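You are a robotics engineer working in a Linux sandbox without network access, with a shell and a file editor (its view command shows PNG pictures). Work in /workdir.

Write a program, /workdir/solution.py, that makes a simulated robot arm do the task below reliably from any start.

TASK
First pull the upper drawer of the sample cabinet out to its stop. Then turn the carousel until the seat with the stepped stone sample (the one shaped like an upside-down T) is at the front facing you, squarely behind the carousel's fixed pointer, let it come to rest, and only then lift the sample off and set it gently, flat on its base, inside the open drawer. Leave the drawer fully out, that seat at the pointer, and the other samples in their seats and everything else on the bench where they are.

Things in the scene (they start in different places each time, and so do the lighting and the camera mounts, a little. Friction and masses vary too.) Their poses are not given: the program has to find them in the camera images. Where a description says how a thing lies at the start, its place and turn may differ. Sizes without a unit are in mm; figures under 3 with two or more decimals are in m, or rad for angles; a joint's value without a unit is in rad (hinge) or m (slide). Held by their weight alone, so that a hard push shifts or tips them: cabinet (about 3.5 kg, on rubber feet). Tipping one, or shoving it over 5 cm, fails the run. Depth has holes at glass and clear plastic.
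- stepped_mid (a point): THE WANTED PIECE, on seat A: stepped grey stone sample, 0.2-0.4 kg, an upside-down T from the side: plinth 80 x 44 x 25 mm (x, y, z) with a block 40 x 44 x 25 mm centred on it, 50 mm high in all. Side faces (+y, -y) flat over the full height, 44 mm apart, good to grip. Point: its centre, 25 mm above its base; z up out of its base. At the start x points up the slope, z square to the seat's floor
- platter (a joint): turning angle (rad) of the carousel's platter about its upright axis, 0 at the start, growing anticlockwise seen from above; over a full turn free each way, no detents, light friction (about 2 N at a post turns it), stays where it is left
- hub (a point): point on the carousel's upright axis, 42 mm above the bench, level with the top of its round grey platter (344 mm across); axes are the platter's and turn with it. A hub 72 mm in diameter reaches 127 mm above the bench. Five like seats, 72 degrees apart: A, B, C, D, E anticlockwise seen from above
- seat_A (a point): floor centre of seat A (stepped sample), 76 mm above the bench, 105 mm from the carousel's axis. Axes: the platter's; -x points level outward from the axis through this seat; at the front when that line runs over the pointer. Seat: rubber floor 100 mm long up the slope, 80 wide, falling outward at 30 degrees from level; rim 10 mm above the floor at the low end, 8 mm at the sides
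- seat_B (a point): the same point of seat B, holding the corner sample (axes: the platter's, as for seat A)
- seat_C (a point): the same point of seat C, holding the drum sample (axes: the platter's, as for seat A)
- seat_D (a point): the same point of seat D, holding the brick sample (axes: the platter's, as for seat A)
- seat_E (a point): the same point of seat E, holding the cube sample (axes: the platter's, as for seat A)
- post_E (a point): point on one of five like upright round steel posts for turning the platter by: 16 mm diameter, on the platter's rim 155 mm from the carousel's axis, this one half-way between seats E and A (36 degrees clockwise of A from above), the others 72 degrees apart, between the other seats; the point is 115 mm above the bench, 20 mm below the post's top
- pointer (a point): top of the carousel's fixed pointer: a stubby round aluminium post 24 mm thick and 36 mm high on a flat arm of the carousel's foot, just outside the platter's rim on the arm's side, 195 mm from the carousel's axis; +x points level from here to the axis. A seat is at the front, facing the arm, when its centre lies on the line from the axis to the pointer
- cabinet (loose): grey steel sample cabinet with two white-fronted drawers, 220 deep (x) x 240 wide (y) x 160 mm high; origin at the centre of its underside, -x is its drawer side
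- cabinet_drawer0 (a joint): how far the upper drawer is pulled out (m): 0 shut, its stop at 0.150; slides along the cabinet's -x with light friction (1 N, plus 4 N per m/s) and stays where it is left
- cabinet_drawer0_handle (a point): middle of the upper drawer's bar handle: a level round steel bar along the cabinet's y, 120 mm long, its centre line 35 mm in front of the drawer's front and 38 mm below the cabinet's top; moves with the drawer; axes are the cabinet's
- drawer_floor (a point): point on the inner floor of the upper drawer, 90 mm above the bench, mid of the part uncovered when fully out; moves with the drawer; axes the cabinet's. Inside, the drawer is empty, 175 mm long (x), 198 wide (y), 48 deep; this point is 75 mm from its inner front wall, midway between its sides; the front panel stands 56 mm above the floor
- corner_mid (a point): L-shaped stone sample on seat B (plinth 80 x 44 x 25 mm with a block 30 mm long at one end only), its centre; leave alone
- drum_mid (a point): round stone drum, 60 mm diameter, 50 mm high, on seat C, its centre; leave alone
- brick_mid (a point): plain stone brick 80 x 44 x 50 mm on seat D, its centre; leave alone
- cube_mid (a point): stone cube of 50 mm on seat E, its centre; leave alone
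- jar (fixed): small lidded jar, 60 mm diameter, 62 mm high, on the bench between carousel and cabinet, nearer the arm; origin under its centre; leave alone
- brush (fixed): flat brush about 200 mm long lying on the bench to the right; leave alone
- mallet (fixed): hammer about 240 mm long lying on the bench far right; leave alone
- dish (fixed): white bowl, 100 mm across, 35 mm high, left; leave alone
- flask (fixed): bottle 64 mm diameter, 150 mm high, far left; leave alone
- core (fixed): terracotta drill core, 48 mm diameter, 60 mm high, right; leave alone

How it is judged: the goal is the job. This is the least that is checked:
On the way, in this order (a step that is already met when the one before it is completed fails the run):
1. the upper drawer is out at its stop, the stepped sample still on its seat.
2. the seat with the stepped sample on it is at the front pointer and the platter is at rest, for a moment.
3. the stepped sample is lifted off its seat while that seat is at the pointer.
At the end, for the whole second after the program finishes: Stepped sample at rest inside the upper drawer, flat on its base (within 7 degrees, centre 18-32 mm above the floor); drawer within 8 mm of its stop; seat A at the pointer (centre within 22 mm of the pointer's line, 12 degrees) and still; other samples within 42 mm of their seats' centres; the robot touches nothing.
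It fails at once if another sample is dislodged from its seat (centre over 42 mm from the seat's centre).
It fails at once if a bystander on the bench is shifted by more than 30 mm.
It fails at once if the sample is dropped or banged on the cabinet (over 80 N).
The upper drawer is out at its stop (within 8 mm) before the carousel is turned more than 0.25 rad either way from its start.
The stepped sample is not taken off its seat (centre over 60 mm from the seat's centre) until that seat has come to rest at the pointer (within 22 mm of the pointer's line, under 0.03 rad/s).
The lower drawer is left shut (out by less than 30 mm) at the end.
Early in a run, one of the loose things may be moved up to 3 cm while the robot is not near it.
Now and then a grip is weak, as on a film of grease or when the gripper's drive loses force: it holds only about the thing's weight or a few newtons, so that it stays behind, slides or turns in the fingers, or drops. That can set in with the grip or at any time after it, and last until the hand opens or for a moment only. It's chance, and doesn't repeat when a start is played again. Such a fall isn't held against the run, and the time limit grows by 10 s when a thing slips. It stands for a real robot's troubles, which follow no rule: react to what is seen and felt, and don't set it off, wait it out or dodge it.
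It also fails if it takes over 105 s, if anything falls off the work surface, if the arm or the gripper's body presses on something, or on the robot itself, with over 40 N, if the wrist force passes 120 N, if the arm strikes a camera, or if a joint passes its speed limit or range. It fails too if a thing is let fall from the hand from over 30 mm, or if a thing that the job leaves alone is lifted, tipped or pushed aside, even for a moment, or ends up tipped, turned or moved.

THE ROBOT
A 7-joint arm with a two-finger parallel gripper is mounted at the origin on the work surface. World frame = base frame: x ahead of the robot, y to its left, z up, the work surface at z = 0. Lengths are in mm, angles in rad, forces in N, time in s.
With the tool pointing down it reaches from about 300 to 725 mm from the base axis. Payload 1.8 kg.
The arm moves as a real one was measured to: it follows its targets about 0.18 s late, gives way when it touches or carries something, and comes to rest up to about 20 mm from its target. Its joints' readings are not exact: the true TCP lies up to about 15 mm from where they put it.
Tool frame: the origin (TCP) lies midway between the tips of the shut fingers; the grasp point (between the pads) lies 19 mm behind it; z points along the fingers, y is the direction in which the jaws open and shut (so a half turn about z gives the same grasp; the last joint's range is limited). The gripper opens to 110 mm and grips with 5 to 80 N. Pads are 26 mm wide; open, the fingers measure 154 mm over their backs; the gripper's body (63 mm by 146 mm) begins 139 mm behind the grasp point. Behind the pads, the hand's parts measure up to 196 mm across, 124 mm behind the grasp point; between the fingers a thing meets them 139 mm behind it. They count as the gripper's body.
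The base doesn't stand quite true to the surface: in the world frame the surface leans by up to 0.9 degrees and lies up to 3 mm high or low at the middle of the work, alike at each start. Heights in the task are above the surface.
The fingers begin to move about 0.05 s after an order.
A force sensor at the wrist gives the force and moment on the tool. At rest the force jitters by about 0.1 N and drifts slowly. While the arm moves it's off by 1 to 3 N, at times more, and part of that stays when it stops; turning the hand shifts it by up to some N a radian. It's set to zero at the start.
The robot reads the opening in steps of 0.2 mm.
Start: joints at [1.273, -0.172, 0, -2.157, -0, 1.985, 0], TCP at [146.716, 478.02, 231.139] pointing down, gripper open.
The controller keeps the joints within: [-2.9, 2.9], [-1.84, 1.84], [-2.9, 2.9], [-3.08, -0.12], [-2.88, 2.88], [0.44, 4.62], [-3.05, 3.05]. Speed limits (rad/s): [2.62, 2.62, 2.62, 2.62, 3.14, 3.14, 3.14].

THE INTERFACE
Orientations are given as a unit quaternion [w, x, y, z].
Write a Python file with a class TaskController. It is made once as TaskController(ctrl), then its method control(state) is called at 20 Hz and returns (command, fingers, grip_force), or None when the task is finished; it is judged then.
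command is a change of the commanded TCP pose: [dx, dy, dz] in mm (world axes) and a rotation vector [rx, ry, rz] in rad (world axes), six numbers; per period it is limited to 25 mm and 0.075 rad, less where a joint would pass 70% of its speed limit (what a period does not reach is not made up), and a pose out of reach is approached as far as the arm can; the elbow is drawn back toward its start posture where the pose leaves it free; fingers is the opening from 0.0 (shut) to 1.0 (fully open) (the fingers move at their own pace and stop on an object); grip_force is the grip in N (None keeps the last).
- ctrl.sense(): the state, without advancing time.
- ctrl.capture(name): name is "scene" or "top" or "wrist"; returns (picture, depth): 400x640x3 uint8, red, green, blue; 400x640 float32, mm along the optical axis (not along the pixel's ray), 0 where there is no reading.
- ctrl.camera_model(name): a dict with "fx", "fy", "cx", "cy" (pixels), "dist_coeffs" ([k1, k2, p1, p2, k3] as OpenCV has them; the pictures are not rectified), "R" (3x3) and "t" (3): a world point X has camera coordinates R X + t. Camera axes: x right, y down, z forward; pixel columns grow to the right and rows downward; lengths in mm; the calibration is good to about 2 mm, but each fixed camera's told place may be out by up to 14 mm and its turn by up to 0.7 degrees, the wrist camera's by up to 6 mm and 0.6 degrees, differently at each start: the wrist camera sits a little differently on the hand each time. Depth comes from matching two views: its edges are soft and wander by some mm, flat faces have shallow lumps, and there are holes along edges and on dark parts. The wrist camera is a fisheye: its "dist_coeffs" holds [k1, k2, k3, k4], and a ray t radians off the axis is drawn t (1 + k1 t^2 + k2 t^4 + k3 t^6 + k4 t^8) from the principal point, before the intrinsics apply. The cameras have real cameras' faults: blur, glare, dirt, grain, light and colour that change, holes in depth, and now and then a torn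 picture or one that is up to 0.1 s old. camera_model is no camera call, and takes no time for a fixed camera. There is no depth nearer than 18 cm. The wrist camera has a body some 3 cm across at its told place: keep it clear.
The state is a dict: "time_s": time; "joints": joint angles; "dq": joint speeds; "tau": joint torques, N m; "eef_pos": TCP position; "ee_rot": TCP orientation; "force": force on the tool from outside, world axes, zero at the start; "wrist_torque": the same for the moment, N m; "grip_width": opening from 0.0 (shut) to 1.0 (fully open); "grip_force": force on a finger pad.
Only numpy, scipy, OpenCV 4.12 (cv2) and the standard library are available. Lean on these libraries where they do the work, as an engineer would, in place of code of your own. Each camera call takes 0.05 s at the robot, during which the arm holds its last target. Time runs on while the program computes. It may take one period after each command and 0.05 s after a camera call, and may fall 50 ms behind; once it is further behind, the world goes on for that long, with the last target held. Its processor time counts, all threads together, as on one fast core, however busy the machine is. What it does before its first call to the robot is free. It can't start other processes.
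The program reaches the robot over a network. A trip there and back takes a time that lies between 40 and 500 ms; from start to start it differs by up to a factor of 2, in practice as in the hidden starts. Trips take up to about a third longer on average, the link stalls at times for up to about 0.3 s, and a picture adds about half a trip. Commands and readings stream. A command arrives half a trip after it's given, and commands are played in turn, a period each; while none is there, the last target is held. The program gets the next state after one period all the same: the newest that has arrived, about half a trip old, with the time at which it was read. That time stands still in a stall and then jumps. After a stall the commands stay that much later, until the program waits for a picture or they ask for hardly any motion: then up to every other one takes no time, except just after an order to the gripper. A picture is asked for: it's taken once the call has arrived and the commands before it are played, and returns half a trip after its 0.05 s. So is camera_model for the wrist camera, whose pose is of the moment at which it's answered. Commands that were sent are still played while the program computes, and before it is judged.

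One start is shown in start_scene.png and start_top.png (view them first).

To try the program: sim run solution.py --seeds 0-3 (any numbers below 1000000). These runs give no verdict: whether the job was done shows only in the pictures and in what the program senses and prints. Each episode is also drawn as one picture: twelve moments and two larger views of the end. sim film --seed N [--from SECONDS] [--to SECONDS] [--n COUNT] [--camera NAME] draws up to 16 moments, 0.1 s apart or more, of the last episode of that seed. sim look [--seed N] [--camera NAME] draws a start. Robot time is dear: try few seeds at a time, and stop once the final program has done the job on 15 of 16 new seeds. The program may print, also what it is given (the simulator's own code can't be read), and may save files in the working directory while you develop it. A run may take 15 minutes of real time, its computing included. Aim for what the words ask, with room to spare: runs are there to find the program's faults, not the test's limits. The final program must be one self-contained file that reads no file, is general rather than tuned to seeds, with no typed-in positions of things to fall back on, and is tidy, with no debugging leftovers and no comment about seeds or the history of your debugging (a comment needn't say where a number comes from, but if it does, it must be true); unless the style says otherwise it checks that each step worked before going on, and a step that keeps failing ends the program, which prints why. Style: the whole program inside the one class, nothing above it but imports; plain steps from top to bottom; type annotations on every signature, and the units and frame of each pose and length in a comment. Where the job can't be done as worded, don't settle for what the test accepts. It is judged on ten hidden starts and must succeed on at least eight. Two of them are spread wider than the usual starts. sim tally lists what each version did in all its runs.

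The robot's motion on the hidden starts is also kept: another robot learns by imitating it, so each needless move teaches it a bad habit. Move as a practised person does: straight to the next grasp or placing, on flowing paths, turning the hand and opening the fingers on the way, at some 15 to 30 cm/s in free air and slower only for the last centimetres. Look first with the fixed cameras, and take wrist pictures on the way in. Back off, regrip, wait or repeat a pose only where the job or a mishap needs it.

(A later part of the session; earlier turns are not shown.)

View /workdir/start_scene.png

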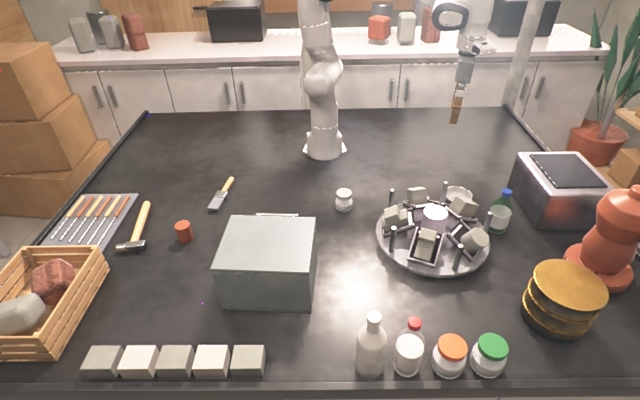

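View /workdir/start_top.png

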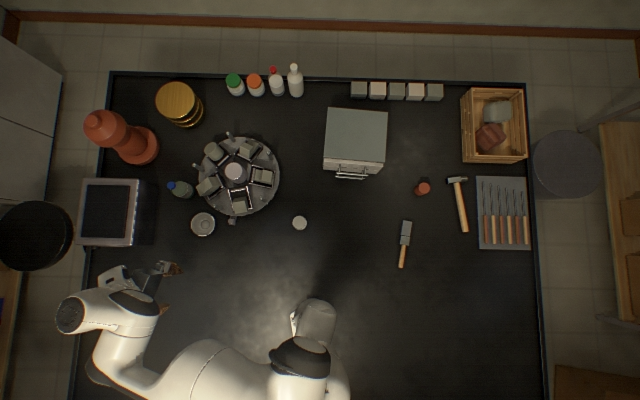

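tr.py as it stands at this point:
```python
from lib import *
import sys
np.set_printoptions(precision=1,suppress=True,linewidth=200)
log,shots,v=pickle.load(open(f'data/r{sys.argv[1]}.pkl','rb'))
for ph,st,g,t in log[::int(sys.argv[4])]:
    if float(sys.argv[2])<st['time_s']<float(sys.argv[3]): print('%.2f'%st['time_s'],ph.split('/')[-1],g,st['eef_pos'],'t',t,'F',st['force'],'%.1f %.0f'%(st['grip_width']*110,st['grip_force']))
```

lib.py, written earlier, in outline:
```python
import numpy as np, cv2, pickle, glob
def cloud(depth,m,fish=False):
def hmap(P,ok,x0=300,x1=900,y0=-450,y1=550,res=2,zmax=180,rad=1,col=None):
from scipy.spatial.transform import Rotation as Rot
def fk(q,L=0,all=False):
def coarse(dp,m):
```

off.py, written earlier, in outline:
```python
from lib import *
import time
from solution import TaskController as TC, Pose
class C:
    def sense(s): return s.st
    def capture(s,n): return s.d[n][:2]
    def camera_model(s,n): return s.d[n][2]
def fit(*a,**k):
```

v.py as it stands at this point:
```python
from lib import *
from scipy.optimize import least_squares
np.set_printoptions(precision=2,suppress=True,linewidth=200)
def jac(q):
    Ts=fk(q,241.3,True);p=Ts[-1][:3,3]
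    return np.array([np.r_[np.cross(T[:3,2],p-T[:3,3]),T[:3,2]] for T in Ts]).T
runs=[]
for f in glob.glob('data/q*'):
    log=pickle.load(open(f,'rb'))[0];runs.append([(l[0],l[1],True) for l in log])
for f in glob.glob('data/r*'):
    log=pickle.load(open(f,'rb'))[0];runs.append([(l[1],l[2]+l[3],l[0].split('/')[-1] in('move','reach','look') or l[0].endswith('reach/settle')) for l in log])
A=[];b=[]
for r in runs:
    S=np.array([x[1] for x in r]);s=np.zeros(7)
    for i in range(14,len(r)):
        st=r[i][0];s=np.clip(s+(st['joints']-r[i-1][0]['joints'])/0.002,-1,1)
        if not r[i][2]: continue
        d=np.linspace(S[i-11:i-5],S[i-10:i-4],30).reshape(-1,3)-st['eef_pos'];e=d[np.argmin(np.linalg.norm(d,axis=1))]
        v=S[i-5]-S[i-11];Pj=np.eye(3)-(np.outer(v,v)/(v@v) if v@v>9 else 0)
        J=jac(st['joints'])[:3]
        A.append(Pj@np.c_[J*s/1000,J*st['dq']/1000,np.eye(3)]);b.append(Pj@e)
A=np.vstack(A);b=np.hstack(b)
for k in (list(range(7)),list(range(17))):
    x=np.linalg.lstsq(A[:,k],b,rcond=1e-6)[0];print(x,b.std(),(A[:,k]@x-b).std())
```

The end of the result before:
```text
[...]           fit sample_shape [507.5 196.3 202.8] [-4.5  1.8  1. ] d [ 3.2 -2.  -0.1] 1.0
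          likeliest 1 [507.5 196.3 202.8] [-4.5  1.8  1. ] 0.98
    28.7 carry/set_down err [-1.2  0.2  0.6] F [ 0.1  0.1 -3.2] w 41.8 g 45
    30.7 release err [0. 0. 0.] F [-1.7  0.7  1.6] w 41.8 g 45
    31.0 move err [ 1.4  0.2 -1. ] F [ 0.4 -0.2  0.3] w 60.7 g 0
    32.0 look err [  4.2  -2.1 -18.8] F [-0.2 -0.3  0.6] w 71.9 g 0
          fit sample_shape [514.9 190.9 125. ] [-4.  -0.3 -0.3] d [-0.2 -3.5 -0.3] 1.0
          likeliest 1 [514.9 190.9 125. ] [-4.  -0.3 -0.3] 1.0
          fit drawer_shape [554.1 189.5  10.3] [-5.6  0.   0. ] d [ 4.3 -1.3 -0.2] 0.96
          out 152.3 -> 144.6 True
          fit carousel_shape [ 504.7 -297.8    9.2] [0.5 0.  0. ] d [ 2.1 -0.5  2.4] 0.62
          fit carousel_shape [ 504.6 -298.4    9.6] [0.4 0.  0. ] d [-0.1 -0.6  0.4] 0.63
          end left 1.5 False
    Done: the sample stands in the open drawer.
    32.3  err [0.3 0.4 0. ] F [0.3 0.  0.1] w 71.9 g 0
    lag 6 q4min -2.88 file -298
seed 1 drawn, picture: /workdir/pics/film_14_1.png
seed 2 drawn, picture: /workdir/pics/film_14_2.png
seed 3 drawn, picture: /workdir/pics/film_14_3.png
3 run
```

```bash
cd /workdir; python3 tr.py -298 16.7 19.6 2; echo; python3 tr.py 316 4.5 9.2 2; echo; python3 tr.py -241 11.5 16.5 2; echo;python3 tr.py -241 32.3 34.2 4
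cat > v.py <<'E'
from lib import *
def plot(u,v,s=5,W=640,H=500):
    im=np.zeros((H,W,3),np.uint8)
    for g in range(0,max(W,H),10*s): im[:,g:g+1]=60; im[max(H-1-g,0)]=60
    i=(H-1-v*s).astype(int);j=(u*s).astype(int);k=(i>=0)&(i<H)&(j>=0)&(j<W);im[i[k],j[k]]=255;return im
from off import *
log,shots,v=pickle.load(open('data/r-298.pkl','rb'))
T.mount=Pose.from_matrix(v['mount']);T.wrist_rays=v['wrist_rays'];T.state=shots[-2][3];T.level(T.wrist_points(shots[-2][2]))
Q=Pose.from_matrix(v['cabinet']).inv().apply(T.cloud)
S=Q[abs(Q[:,1])<45];U=Q[abs(Q[:,0]+160)<40]
cv2.imwrite('a.png',np.vstack([plot(S[:,0]+330,S[:,2]-80,W=1300),plot(U[:,1]+130,U[:,2]-80,W=1300)]))
log,shots,v=pickle.load(open('data/r-298.pkl','rb'))
np.set_printoptions(precision=3)
for l in log[::3]:
    if 16.5<l[1]['time_s']<19.6: print(l[1]['time_s'],l[1]['joints'],Rot.from_quat(l[1]['ee_rot'],scalar_first=True).as_euler('ZYX',degrees=True))
E
python3 v.py
```

View /workdir/a.png

```text
16.73 look [ 342.9 -304.9  162.8] [ 327.4 -294.6  176.3] t [0. 0. 0.] F [-0.9 -1.5  0.7] 71.9 0
16.83 look [ 342.9 -304.9  162.8] [ 330.5 -296.6  171.5] t [0. 0. 0.] F [ 0.2 -0.1 -0.6] 71.9 0
16.93 look [ 342.9 -304.9  162.8] [ 333.8 -296.2  165.9] t [0. 0. 0.] F [ 0.   0.6 -0.1] 71.9 0
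17.44 reach [ 338.3 -295.9  159.1] [ 337.6 -296.5  160.8] t [ 5.7 -8.9  2.7] F [-0.3 -0.1  0.1] 71.9 0
17.54 reach [ 343.5 -295.6  155.2] [ 337.7 -296.5  160.9] t [ 5.6 -8.7  2.5] F [-0.1 -0.1 -0. ] 71.9 0
17.64 reach [ 352.8 -295.1  147.4] [ 337.7 -296.5  160.9] t [ 5.4 -8.6  2.3] F [-0.1  0.1 -0.1] 71.9 0
17.74 reach [ 361.3 -295.1  135.3] [ 338.1 -296.2  161.1] t [ 5.3 -8.5  2. ] F [-0.2 -0.   0.1] 71.9 0
17.84 reach [ 368.9 -295.3  122.5] [ 339.8 -295.8  161.1] t [ 5.  -8.6  1.6] F [-0.8  0.4  0.2] 71.9 0
17.94 reach [ 375.7 -295.5  110.7] [ 344.4 -296.2  159.8] t [ 4.8 -8.5  0.7] F [-0.9 -0.2  0.5] 71.9 0
18.04 reach [ 381.  -295.6  101.4] [ 353.2 -295.9  155.3] t [ 4.7 -8.3 -0.9] F [-0.7 -0.9  1. ] 71.9 0
18.14 reach [ 384.9 -295.8   94.8] [ 363.7 -294.2  145.9] t [ 4.3 -8.3 -2.8] F [ 0.4 -1.5  0.6] 71.9 0
18.23 reach [ 387.3 -295.8   90.7] [ 371.9 -291.8  133.1] t [ 3.6 -9.  -4.7] F [ 1.2 -0.2  0.4] 71.9 0
18.34 reach [ 388.2 -295.9   89.1] [ 378.4 -289.2  116.4] t [  2.9 -10.3  -6.2] F [0.5 1.2 0.4] 71.9 0
18.43 settle [ 388.3 -295.9   89. ] [ 381.8 -288.3  103.7] t [  2.6 -12.   -6.9] F [-0.2  0.6  0.1] 71.9 0
18.53 settle [ 388.3 -295.9   89. ] [ 384.2 -288.8   93.1] t [  2.7 -13.6  -6.8] F [ 0.9  0.4 -0.4] 71.9 0
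18.64 settle [ 388.3 -295.9   89. ] [ 385.4 -290.7   85.4] t [  3.4 -14.9  -6.2] F [ 0.1  0.1 -0.5] 71.9 0
18.73 settle [ 388.3 -295.9   89. ] [ 385.4 -293.4   81.9] t [  4.  -15.7  -4.7] F [ 0.5  0.2 -0.8] 71.9 0
18.82 settle [ 388.3 -295.9   89. ] [ 385.4 -296.6   80.9] t [  4.7 -15.6  -2.8] F [-0.2 -0.4 -0.3] 71.9 0
18.94 settle [ 388.3 -295.9   89. ] [ 386.6 -299.6   81.6] t [  5.2 -14.9  -1.1] F [ 0.1 -0.1  0.3] 71.9 0
19.04 settle [ 388.3 -295.9   89. ] [ 387.7 -301.6   83. ] t [  5.4 -13.7   0.4] F [ 0.1 -0.  -0.2] 71.9 0
19.14 settle [ 388.3 -295.9   89. ] [ 388.4 -303.7   84.6] t [  5.4 -12.    1.6] F [ 0.  -0.3 -0.7] 71.9 0
19.23 settle [ 388.3 -295.9   89. ] [ 388.7 -305.2   86. ] t [  5.3 -10.1   2.3] F [-0.3 -0.5 -0.1] 71.9 0
19.32 move [ 388.1 -295.9   89.3] [ 389.  -305.8   86.9] t [ 4.7 -8.3  2.3] F [ 0.  -0.3  0. ] 71.9 0
19.44 move [ 386.2 -295.8   92.6] [ 389.6 -305.9   87.9] t [ 3.8 -6.7  1.9] F [-0.2 -0.2  0.1] 71.9 0
19.53 move [ 381.4 -295.7  100.9] [ 390.2 -305.6   88.6] t [ 3.1 -5.4  1.5] F [ 0.2 -0.3 -0.1] 71.9 0

4.93 reach [ 515.1 -184.8  190. ] [ 513.6 -185.2  191.2] t [ 5.  -2.5  0.3] F [ 0.  -0.2  0.2] 38.1 0
5.03 reach [ 521.3 -184.9  188.2] [ 513.6 -185.2  191.3] t [ 5.  -2.4  0.1] F [-0.3  0.  -0.1] 38.1 0
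5.13 reach [ 532.9 -185.1  184.5] [ 513.6 -185.1  191.3] t [ 4.9 -2.3 -0.2] F [-0.  -0.1 -0.1] 38.1 0
5.24 reach [ 541.3 -185.6  172.7] [ 513.9 -184.5  191.2] t [ 4.9 -2.3 -0.4] F [-0.2 -0.   0. ] 38.1 0
5.33 reach [ 545.8 -186.1  158.4] [ 515.6 -183.   190.5] t [ 4.8 -2.6 -0.5] F [-0.4 -0.1  0.2] 38.1 0
5.43 reach [ 549.5 -186.6  144.2] [ 520.5 -180.4  188.1] t [ 4.9 -3.5 -0.5] F [-1.   0.4  0.7] 38.1 0
5.53 reach [ 552.8 -187.   131.8] [ 528.6 -178.6  182.8] t [ 5.7 -5.  -0.3] F [-1.   0.2  1.4] 38.1 0
5.63 reach [ 555.3 -187.4  122.4] [ 536.5 -178.4  172.2] t [ 6.9 -6.6 -0.1] F [-0.   0.4  1. ] 38.1 0
5.73 reach [ 557.  -187.6  115.8] [ 542.  -179.3  157. ] t [ 7.8 -8.3  0.2] F [ 0.8 -0.5  0.5] 38.1 0
5.83 reach [ 558.  -187.7  112.1] [ 545.8 -181.3  141. ] t [ 8.8 -9.6  0.4] F [ 0.4  0.6 -0.2] 38.1 0
5.93 reach [ 558.2 -187.8  111.1] [ 548.8 -184.2  127.1] t [  9.9 -10.4   0.8] F [-0.4 -1.2 -1.3] 38.1 0
6.03 settle [ 558.2 -187.8  111. ] [ 551.5 -187.3  117. ] t [ 11.  -10.6   1.1] F [-0.6  0.5  0.3] 38.1 0
6.14 settle [ 558.2 -187.8  111. ] [ 554.  -190.4  110.3] t [ 12.  -10.2   1.3] F [-0.2 -0.1 -0.5] 38.1 0
6.23 settle [ 558.2 -187.8  111. ] [ 555.8 -192.3  107.8] t [12.7 -9.2  2. ] F [ 0.1 -0.3 -0.4] 38.1 0
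6.33 settle [ 558.2 -187.8  111. ] [ 557.6 -193.7  107.7] t [12.9 -7.9  2.8] F [ 0.2 -0.1 -0.3] 38.1 0
6.43 settle [ 558.2 -187.8  111. ] [ 558.7 -194.1  108.3] t [12.8 -6.4  3.4] F [-3.   0.2  0.7] 38.1 2
6.53 settle [ 558.2 -187.8  111. ] [ 558.7 -194.   108.1] t [12.7 -5.   4.1] F [-3.7 -0.1  2.1] 38.1 2
6.63 settle [ 558.2 -187.8  111. ] [ 558.8 -193.9  108.1] t [12.6 -3.5  4.8] F [-5.7 -0.1  3.1] 38.1 3
6.73 settle [ 558.2 -187.8  111. ] [ 558.9 -193.9  108.1] t [12.5 -2.1  5.5] F [-6.7 -0.3  4.3] 37.8 4
6.84 settle [ 558.2 -187.8  111. ] [ 559.  -193.8  108.1] t [12.3 -0.7  6.2] F [-6.8 -0.7  3.9] 37.8 4
6.93 grip [ 558.2 -187.8  111. ] [ 559.  -193.7  108.1] t [12.2 -0.   6.5] F [-6.9 -1.4  3.6] 37.8 4
7.03 grip [ 558.2 -187.8  111. ] [ 559.  -193.6  108.1] t [12.2 -0.   6.5] F [-7.  -1.4  2.9] 37.8 4
7.13 grip [ 558.2 -187.8  111. ] [ 559.1 -193.2  108. ] t [12.2 -0.   6.5] F [-4.4 -1.2  0.9] 37.3 2
7.23 grip [ 558.2 -187.8  111. ] [ 561.  -189.9  108.9] t [12.2 -0.   6.5] F [-18.7  -3.1   5.2] 10.7 10
7.33 pull_drawer [ 557.9 -187.7  111. ] [ 559.7 -189.1  108.1] t [12.   0.   6.5] F [-1.2 -2.5 -2.3] 8.0 25
7.43 pull_drawer [ 554.  -187.2  111. ] [ 559.7 -189.1  108. ] t [11.7  0.1  6.5] F [-1.9 -2.7 -0.5] 8.0 25
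7.53 pull_drawer [ 544.4 -185.9  111. ] [ 559.7 -189.1  108. ] t [11.3  0.1  6.5] F [-3.1 -2.2  1.3] 8.0 25
7.64 pull_drawer [ 529.9 -184.   111. ] [ 559.7 -189.1  108. ] t [10.9  0.2  6.5] F [-3.2 -1.8  1.2] 8.0 25
7.74 pull_drawer [ 514.1 -181.9  111. ] [ 559.7 -189.2  108. ] t [10.5  0.2  6.5] F [-2.3 -1.4 -0.3] 8.0 25
7.83 pull_drawer [ 498.2 -179.8  111. ] [ 559.2 -189.1  108. ] t [9.5 0.4 6.5] F [ 1.5 -2.1 -1.4] 8.0 25
7.93 pull_drawer [ 482.4 -177.6  111. ] [ 555.5 -188.6  107.9] t [7.6 0.6 6.5] F [ 2.2 -1.5 -1. ] 8.0 25
8.03 pull_drawer [ 466.5 -175.5  111. ] [ 545.7 -187.1  107.8] t [5.7 0.9 6.5] F [ 2.4 -0.4 -1. ] 8.0 25
8.13 pull_drawer [ 450.9 -173.4  111. ] [ 530.6 -184.9  107.6] t [3.7 1.1 6.5] F [ 2.5 -0.3 -1.4] 8.0 25
8.23 pull_drawer [ 437.  -171.6  111. ] [ 512.6 -182.2  107.4] t [1.8 1.4 6.5] F [ 2.1 -0.2 -2.1] 8.0 25
8.34 pull_drawer [ 426.1 -170.1  111. ] [ 491.8 -179.1  107.1] t [-0.1  1.6  6.5] F [ 1.8  0.1 -2.4] 8.0 25
8.43 pull_drawer [ 418.2 -169.1  111. ] [ 474.1 -176.5  106.9] t [-1.9  1.9  6.5] F [ 2.1 -0.9 -3.4] 8.0 25
8.53 pull_drawer [ 413.2 -168.4  111. ] [ 455.7 -173.8  106.7] t [-3.2  2.   6.5] F [ 2.4 -0.  -3.2] 8.0 25
8.63 pull_drawer [ 410.6 -168.1  111. ] [ 439.4 -171.3  106.5] t [-3.8  2.1  6.5] F [ 1.4 -1.2 -4.2] 8.0 25
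8.73 pull_drawer [ 408.6 -167.8  111. ] [ 426.  -169.4  106.4] t [-3.9  2.1  6.5] F [ 1.8 -1.6 -5.1] 8.0 25
8.83 pull_drawer [ 406.6 -167.5  111. ] [ 415.9 -167.9  106.4] t [-3.9  2.1  6.5] F [-0.  -2.2 -3.9] 8.0 25
8.93 release [ 410.7 -166.9  106.7] [ 410.7 -166.9  106.7] t [0. 0. 0.] F [  8.8  -2.3 -12.5] 8.0 25
9.03 release [ 410.7 -166.9  106.7] [ 410.2 -166.1  106.5] t [0. 0. 0.] F [ 7.4 -2.3 -9.2] 8.0 25
9.13 release [ 410.7 -166.9  106.7] [ 410.2 -166.1  106.5] t [0. 0. 0.] F [ 5.8 -2.4 -6. ] 8.5 12

11.68 reach [ 363.4 -329.8  182.5] [ 360.5 -327.3  183.7] t [ 5.  -7.8  1.7] F [-0.3 -0.4 -0.1] 50.0 0
11.78 reach [ 369.8 -336.6  180.9] [ 360.4 -327.5  183.9] t [ 5.1 -7.7  1.6] F [-0.2  0.  -0. ] 50.0 0
11.88 reach [ 379.1 -346.4  177.6] [ 360.5 -327.4  184. ] t [ 5.2 -7.6  1.4] F [-0.4  0.  -0.1] 50.0 0
11.98 reach [ 386.2 -349.8  165.4] [ 361.  -327.2  184.1] t [ 5.2 -7.6  1.2] F [-0.2 -0.3 -0.1] 50.0 0
12.08 reach [ 390.1 -348.6  151. ] [ 362.8 -327.6  184.2] t [ 5.  -7.6  1. ] F [-0.4  0.5 -0.7] 50.0 0
12.18 reach [ 393.3 -346.8  137. ] [ 367.2 -330.7  184.3] t [ 4.8 -8.   0.6] F [-1.4  0.8  0.3] 50.0 0
12.28 reach [ 396.1 -345.2  125.1] [ 375.4 -337.8  182.6] t [ 4.6 -8.6 -0. ] F [-0.5 -0.4  0.9] 50.0 0
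12.38 reach [ 398.2 -344.1  116.1] [ 382.8 -343.5  175.4] t [ 4.7 -9.7 -0.6] F [-0.3 -1.4  1.1] 50.0 0
12.47 reach [ 399.6 -343.3  110. ] [ 388.9 -346.   161. ] t [  4.6 -10.5  -1.1] F [-0.8 -0.5  0.2] 50.0 0
12.57 reach [ 400.3 -342.9  106.9] [ 393.6 -346.5  144.8] t [  4.2 -10.9  -1.2] F [0.3 0.1 0.5] 50.0 0
12.68 reach [ 400.5 -342.8  106.1] [ 397.4 -346.9  128.9] t [  3.8 -10.8  -1.2] F [-0.2 -0.1  0.3] 50.0 0
12.78 settle [ 400.5 -342.8  106.1] [ 399.3 -347.4  118. ] t [  3.4 -10.2  -1.3] F [-0.2 -0.3  0.1] 50.0 0
12.88 settle [ 400.5 -342.8  106.1] [ 400.1 -348.1  109.5] t [ 3.3 -9.3 -1.2] F [ 0.2 -0.1 -0.7] 50.0 0
12.97 settle [ 400.5 -342.8  106.1] [ 400.  -348.7  105. ] t [ 3.3 -8.2 -1. ] F [-0.1  0.1 -0.2] 50.0 0
13.07 settle [ 400.5 -342.8  106.1] [ 399.6 -349.1  103.4] t [ 3.5 -6.9 -0.5] F [-0.2 -0.2 -0.2] 50.0 0
13.18 settle [ 400.5 -342.8  106.1] [ 399.4 -349.5  103.3] t [ 3.7 -5.6  0.1] F [-0.3 -0.   0.4] 50.0 0
13.28 settle [ 400.5 -342.8  106.1] [ 399.5 -349.5  103.2] t [ 3.9 -4.3  0.7] F [-0.4 -0.1  0. ] 50.0 0
13.38 settle [ 400.5 -342.8  106.1] [ 400.  -349.   103.1] t [ 4.1 -3.   1.2] F [-0.3  0.2  0.2] 50.0 0
13.48 settle [ 400.5 -342.8  106.1] [ 400.8 -348.1  103.1] t [ 4.1 -1.9  1.9] F [-0.5 -0.3  0.1] 50.0 0
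13.57 settle [ 400.5 -342.8  106.1] [ 401.5 -347.2  103. ] t [ 3.9 -1.   2.5] F [-0.4 -0.2  0.2] 50.0 0
13.68 settle [ 400.5 -342.8  106.1] [ 402.4 -346.3  102.9] t [ 3.6 -0.2  3.1] F [-0.  -0.2 -0.2] 50.0 0
13.78 grip [ 400.5 -342.8  106.1] [ 403.  -345.5  102.8] t [3.4 0.1 3.4] F [-0.1 -0.  -0.1] 50.0 0
13.88 grip [ 400.5 -342.8  106.1] [ 403.4 -344.7  102.7] t [3.4 0.1 3.4] F [-0.1 -0.2  0.1] 50.0 0
13.97 grip [ 400.5 -342.8  106.1] [ 403.7 -343.8  102.9] t [3.4 0.1 3.4] F [-0.1 -0.1  0. ] 50.0 0
14.07 grip [ 400.5 -342.8  106.1] [ 403.8 -343.1  103.5] t [3.4 0.1 3.4] F [-0.2  0.1  0.1] 38.6 0
14.18 grip [ 400.5 -342.8  106.1] [ 403.5 -342.2  103.9] t [3.4 0.1 3.4] F [-0.4  2.1 -3. ] 13.9 20
14.28 lead_post [ 399.8 -341.4  106.1] [ 403.5 -342.1  103.9] t [3.3 0.2 3.4] F [-0.3  0.4 -0.8] 13.9 20
14.38 lead_post [ 396.8 -335.7  106.1] [ 403.5 -342.2  103.9] t [3.2 0.4 3.4] F [-0.8  0.4 -0.4] 13.9 20
14.47 lead_post [ 392.1 -324.8  106.1] [ 403.5 -342.2  103.9] t [3.2 0.5 3.4] F [-0.8  0.3 -0.6] 13.9 20
14.58 lead_post [ 387.5 -311.2  106.1] [ 403.5 -342.2  103.9] t [3.1 0.5 3.4] F [-0.7  0.2 -0.4] 13.9 20
14.68 lead_post [ 384.2 -297.   106.1] [ 403.6 -342.1  103.9] t [3.1 0.6 3.4] F [ 0.5 -0.8 -0.1] 13.7 20
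14.78 lead_post [ 382.3 -282.6  106.1] [ 403.8 -341.8  103.9] t [3.1 1.  3.4] F [ 0.6 -2.9 -0.1] 13.7 20
14.88 lead_post [ 381.8 -268.1  106.1] [ 402.2 -337.9  104. ] t [3.1 2.2 3.4] F [-0.5 -4.4  1.7] 13.7 20
14.98 lead_post [ 382.7 -253.6  106.1] [ 398.4 -328.3  104.1] t [3.2 3.6 3.4] F [-2.6 -4.5  1.4] 13.7 20
15.07 lead_post [ 385.  -239.3  106.1] [ 393.9 -315.2  104.2] t [3.4 4.9 3.4] F [-3.7 -3.9  1.3] 13.7 20
15.18 lead_post [ 388.5 -225.8  106.1] [ 389.8 -296.3  104.3] t [3.7 5.9 3.4] F [-5.  -3.5 -0.3] 13.7 20
15.28 lead_post [ 392.4 -214.7  106.1] [ 388.  -277.4  104.5] t [3.9 6.3 3.4] F [-5.  -1.7  0.2] 13.7 20
15.38 lead_post [ 395.9 -206.6  106.1] [ 388.5 -259.5  104.7] t [3.7 5.9 3.4] F [-2.4 -3.7 -0.8] 13.7 20
15.48 lead_post [ 398.5 -201.2  106.1] [ 391.6 -238.8  104.9] t [3.5 5.6 3.4] F [-2.  -2.6 -0.7] 13.7 20
15.57 lead_post [ 399.9 -198.6  106.1] [ 395.9 -223.   105.1] t [3.4 5.4 3.4] F [-0.9 -1.9 -2.5] 13.7 20
15.67 lead_post [ 400.2 -198.   106.1] [ 400.9 -210.   105.3] t [3.4 5.3 3.4] F [ 0.9 -1.7 -4.1] 13.7 20
15.77 release [ 405.8 -199.9  105.4] [ 405.8 -199.9  105.4] t [0. 0. 0.] F [ 2.6 -1.7 -4.9] 13.7 20
15.88 release [ 405.8 -199.9  105.4] [ 409.4 -193.5  105.5] t [0. 0. 0.] F [ 2.4 -2.7 -3.4] 13.7 20
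15.98 release [ 405.8 -199.9  105.4] [ 410.6 -191.4  105.6] t [0. 0. 0.] F [ 2.4 -2.9 -3.2] 13.7 20
16.07 move [ 405.7 -199.9  105.8] [ 410.5 -191.3  105.5] t [0. 0. 0.] F [-0.8  0.1  0. ] 22.6 0
16.18 move [ 404.8 -199.4  109.6] [ 409.2 -192.4  104.9] t [0. 0. 0.] F [-0.9  0.5  0. ] 46.5 0
16.27 move [ 402.6 -198.2  118.9] [ 408.3 -193.3  104.6] t [0. 0. 0.] F [-0.7  0.6 -0. ] 49.5 0
16.38 move [ 399.1 -196.2  134.1] [ 407.5 -194.6  104.5] t [0. 0. 0.] F [-0.6  0.2  0.3] 50.0 0
16.48 move [ 394.2 -193.7  154.7] [ 406.9 -196.   104.6] t [0. 0. 0.] F [-0.8  0.4 -0.3] 50.0 0

32.45 grip [393.1 267.9 113.6] [390.  268.6 111.4] t [ 5.1 -0.5 -1.7] F [-0.1  0.5 -0.2] 38.1 0
32.66 grip [393.1 267.9 113.6] [390.8 268.5 110.6] t [ 5.1 -0.5 -1.7] F [ 0.  -0.   0.6] 28.9 0
32.86 pull_drawer [392.  267.9 113.6] [391.7 268.6 110.9] t [ 5.4 -0.5 -1.7] F [-0.7 -0.1  1. ] 8.0 25
33.06 pull_drawer [387.6 268.  113.6] [391.7 268.6 110.9] t [ 5.9 -0.5 -1.7] F [-0.4 -0.1  0.8] 8.0 25
33.26 pull_drawer [383.6 268.  113.6] [391.7 268.6 110.9] t [ 6.  -0.5 -1.7] F [-0.5 -0.   0.8] 8.0 25
33.46 pull_drawer [379.7 268.1 113.6] [391.6 268.5 110.9] t [ 5.4 -0.5 -1.7] F [-0.4  0.1  1. ] 8.0 25
33.67 pull_drawer [375.7 268.1 113.6] [391.5 268.6 110.9] t [ 3.2 -0.5 -1.7] F [ 1.  -0.2  1.3] 8.0 25
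33.87 pull_drawer [371.7 268.2 113.6] [390.8 268.6 110.8] t [ 0.  -0.5 -1.7] F [ 1.3 -1.   2.5] 8.0 25
34.06 release [390.4 268.6 110.8] [390.3 268.7 110.8] t [0. 0. 0.] F [ 6.8 -0.7 -0.8] 8.0 25
6.731008768081665
16.5333 [-0.571 -0.684 -0.327 -2.876  0.197  2.563 -0.867] [  -8.384  -26.886 -179.322]
16.6833 [-0.533 -0.66  -0.435 -2.853  0.219  2.563 -1.021] [  -4.323  -28.867 -179.384]
16.8333 [-0.492 -0.624 -0.497 -2.834  0.258  2.57  -1.124] [  -1.6    -29.991 -179.115]
16.9833 [-0.464 -0.591 -0.516 -2.827  0.288  2.586 -1.174] [  -0.069  -30.07  -179.1  ]
17.5417 [-0.459 -0.572 -0.517 -2.819  0.314  2.59  -1.205] [   0.561  -30.162 -179.095]
17.6833 [-0.459 -0.572 -0.517 -2.819  0.314  2.59  -1.205] [   0.549  -30.183 -179.08 ]
17.8417 [-0.459 -0.569 -0.512 -2.819  0.33   2.593 -1.213] [   0.345  -30.475 -178.913]
17.9917 [-0.441 -0.546 -0.507 -2.819  0.376  2.626 -1.228] [  -0.271  -31.113 -178.918]
18.1417 [-0.386 -0.491 -0.51  -2.819  0.459  2.695 -1.261] [  -0.938  -31.579 -178.927]
18.2917 [-0.304 -0.418 -0.537 -2.818  0.569  2.772 -1.32 ] [  -1.646  -31.389 -178.7  ]
18.4333 [-0.225 -0.349 -0.574 -2.808  0.681  2.824 -1.394] [  -2.213  -30.865 -178.494]
18.5917 [-0.166 -0.29  -0.607 -2.789  0.783  2.849 -1.47 ] [  -2.528  -30.323 -178.479]
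18.7333 [-0.15  -0.258 -0.618 -2.773  0.832  2.852 -1.511] [  -2.564  -29.985 -178.619]
18.8917 [-0.15  -0.243 -0.619 -2.762  0.85   2.852 -1.529] [  -2.539  -29.95  -178.977]
19.0417 [-0.15  -0.24  -0.619 -2.754  0.853  2.852 -1.531] [  -2.509  -30.103 -179.244]
19.1917 [-0.164 -0.239 -0.606 -2.751  0.853  2.852 -1.531] [  -2.438  -30.236 -179.604]
19.325 [-0.183 -0.239 -0.586 -2.75   0.853  2.852 -1.531] [  -2.214  -30.242 -179.961]
19.4917 [-0.205 -0.239 -0.559 -2.75   0.853  2.851 -1.531] [ -1.793 -30.184 179.654]
```

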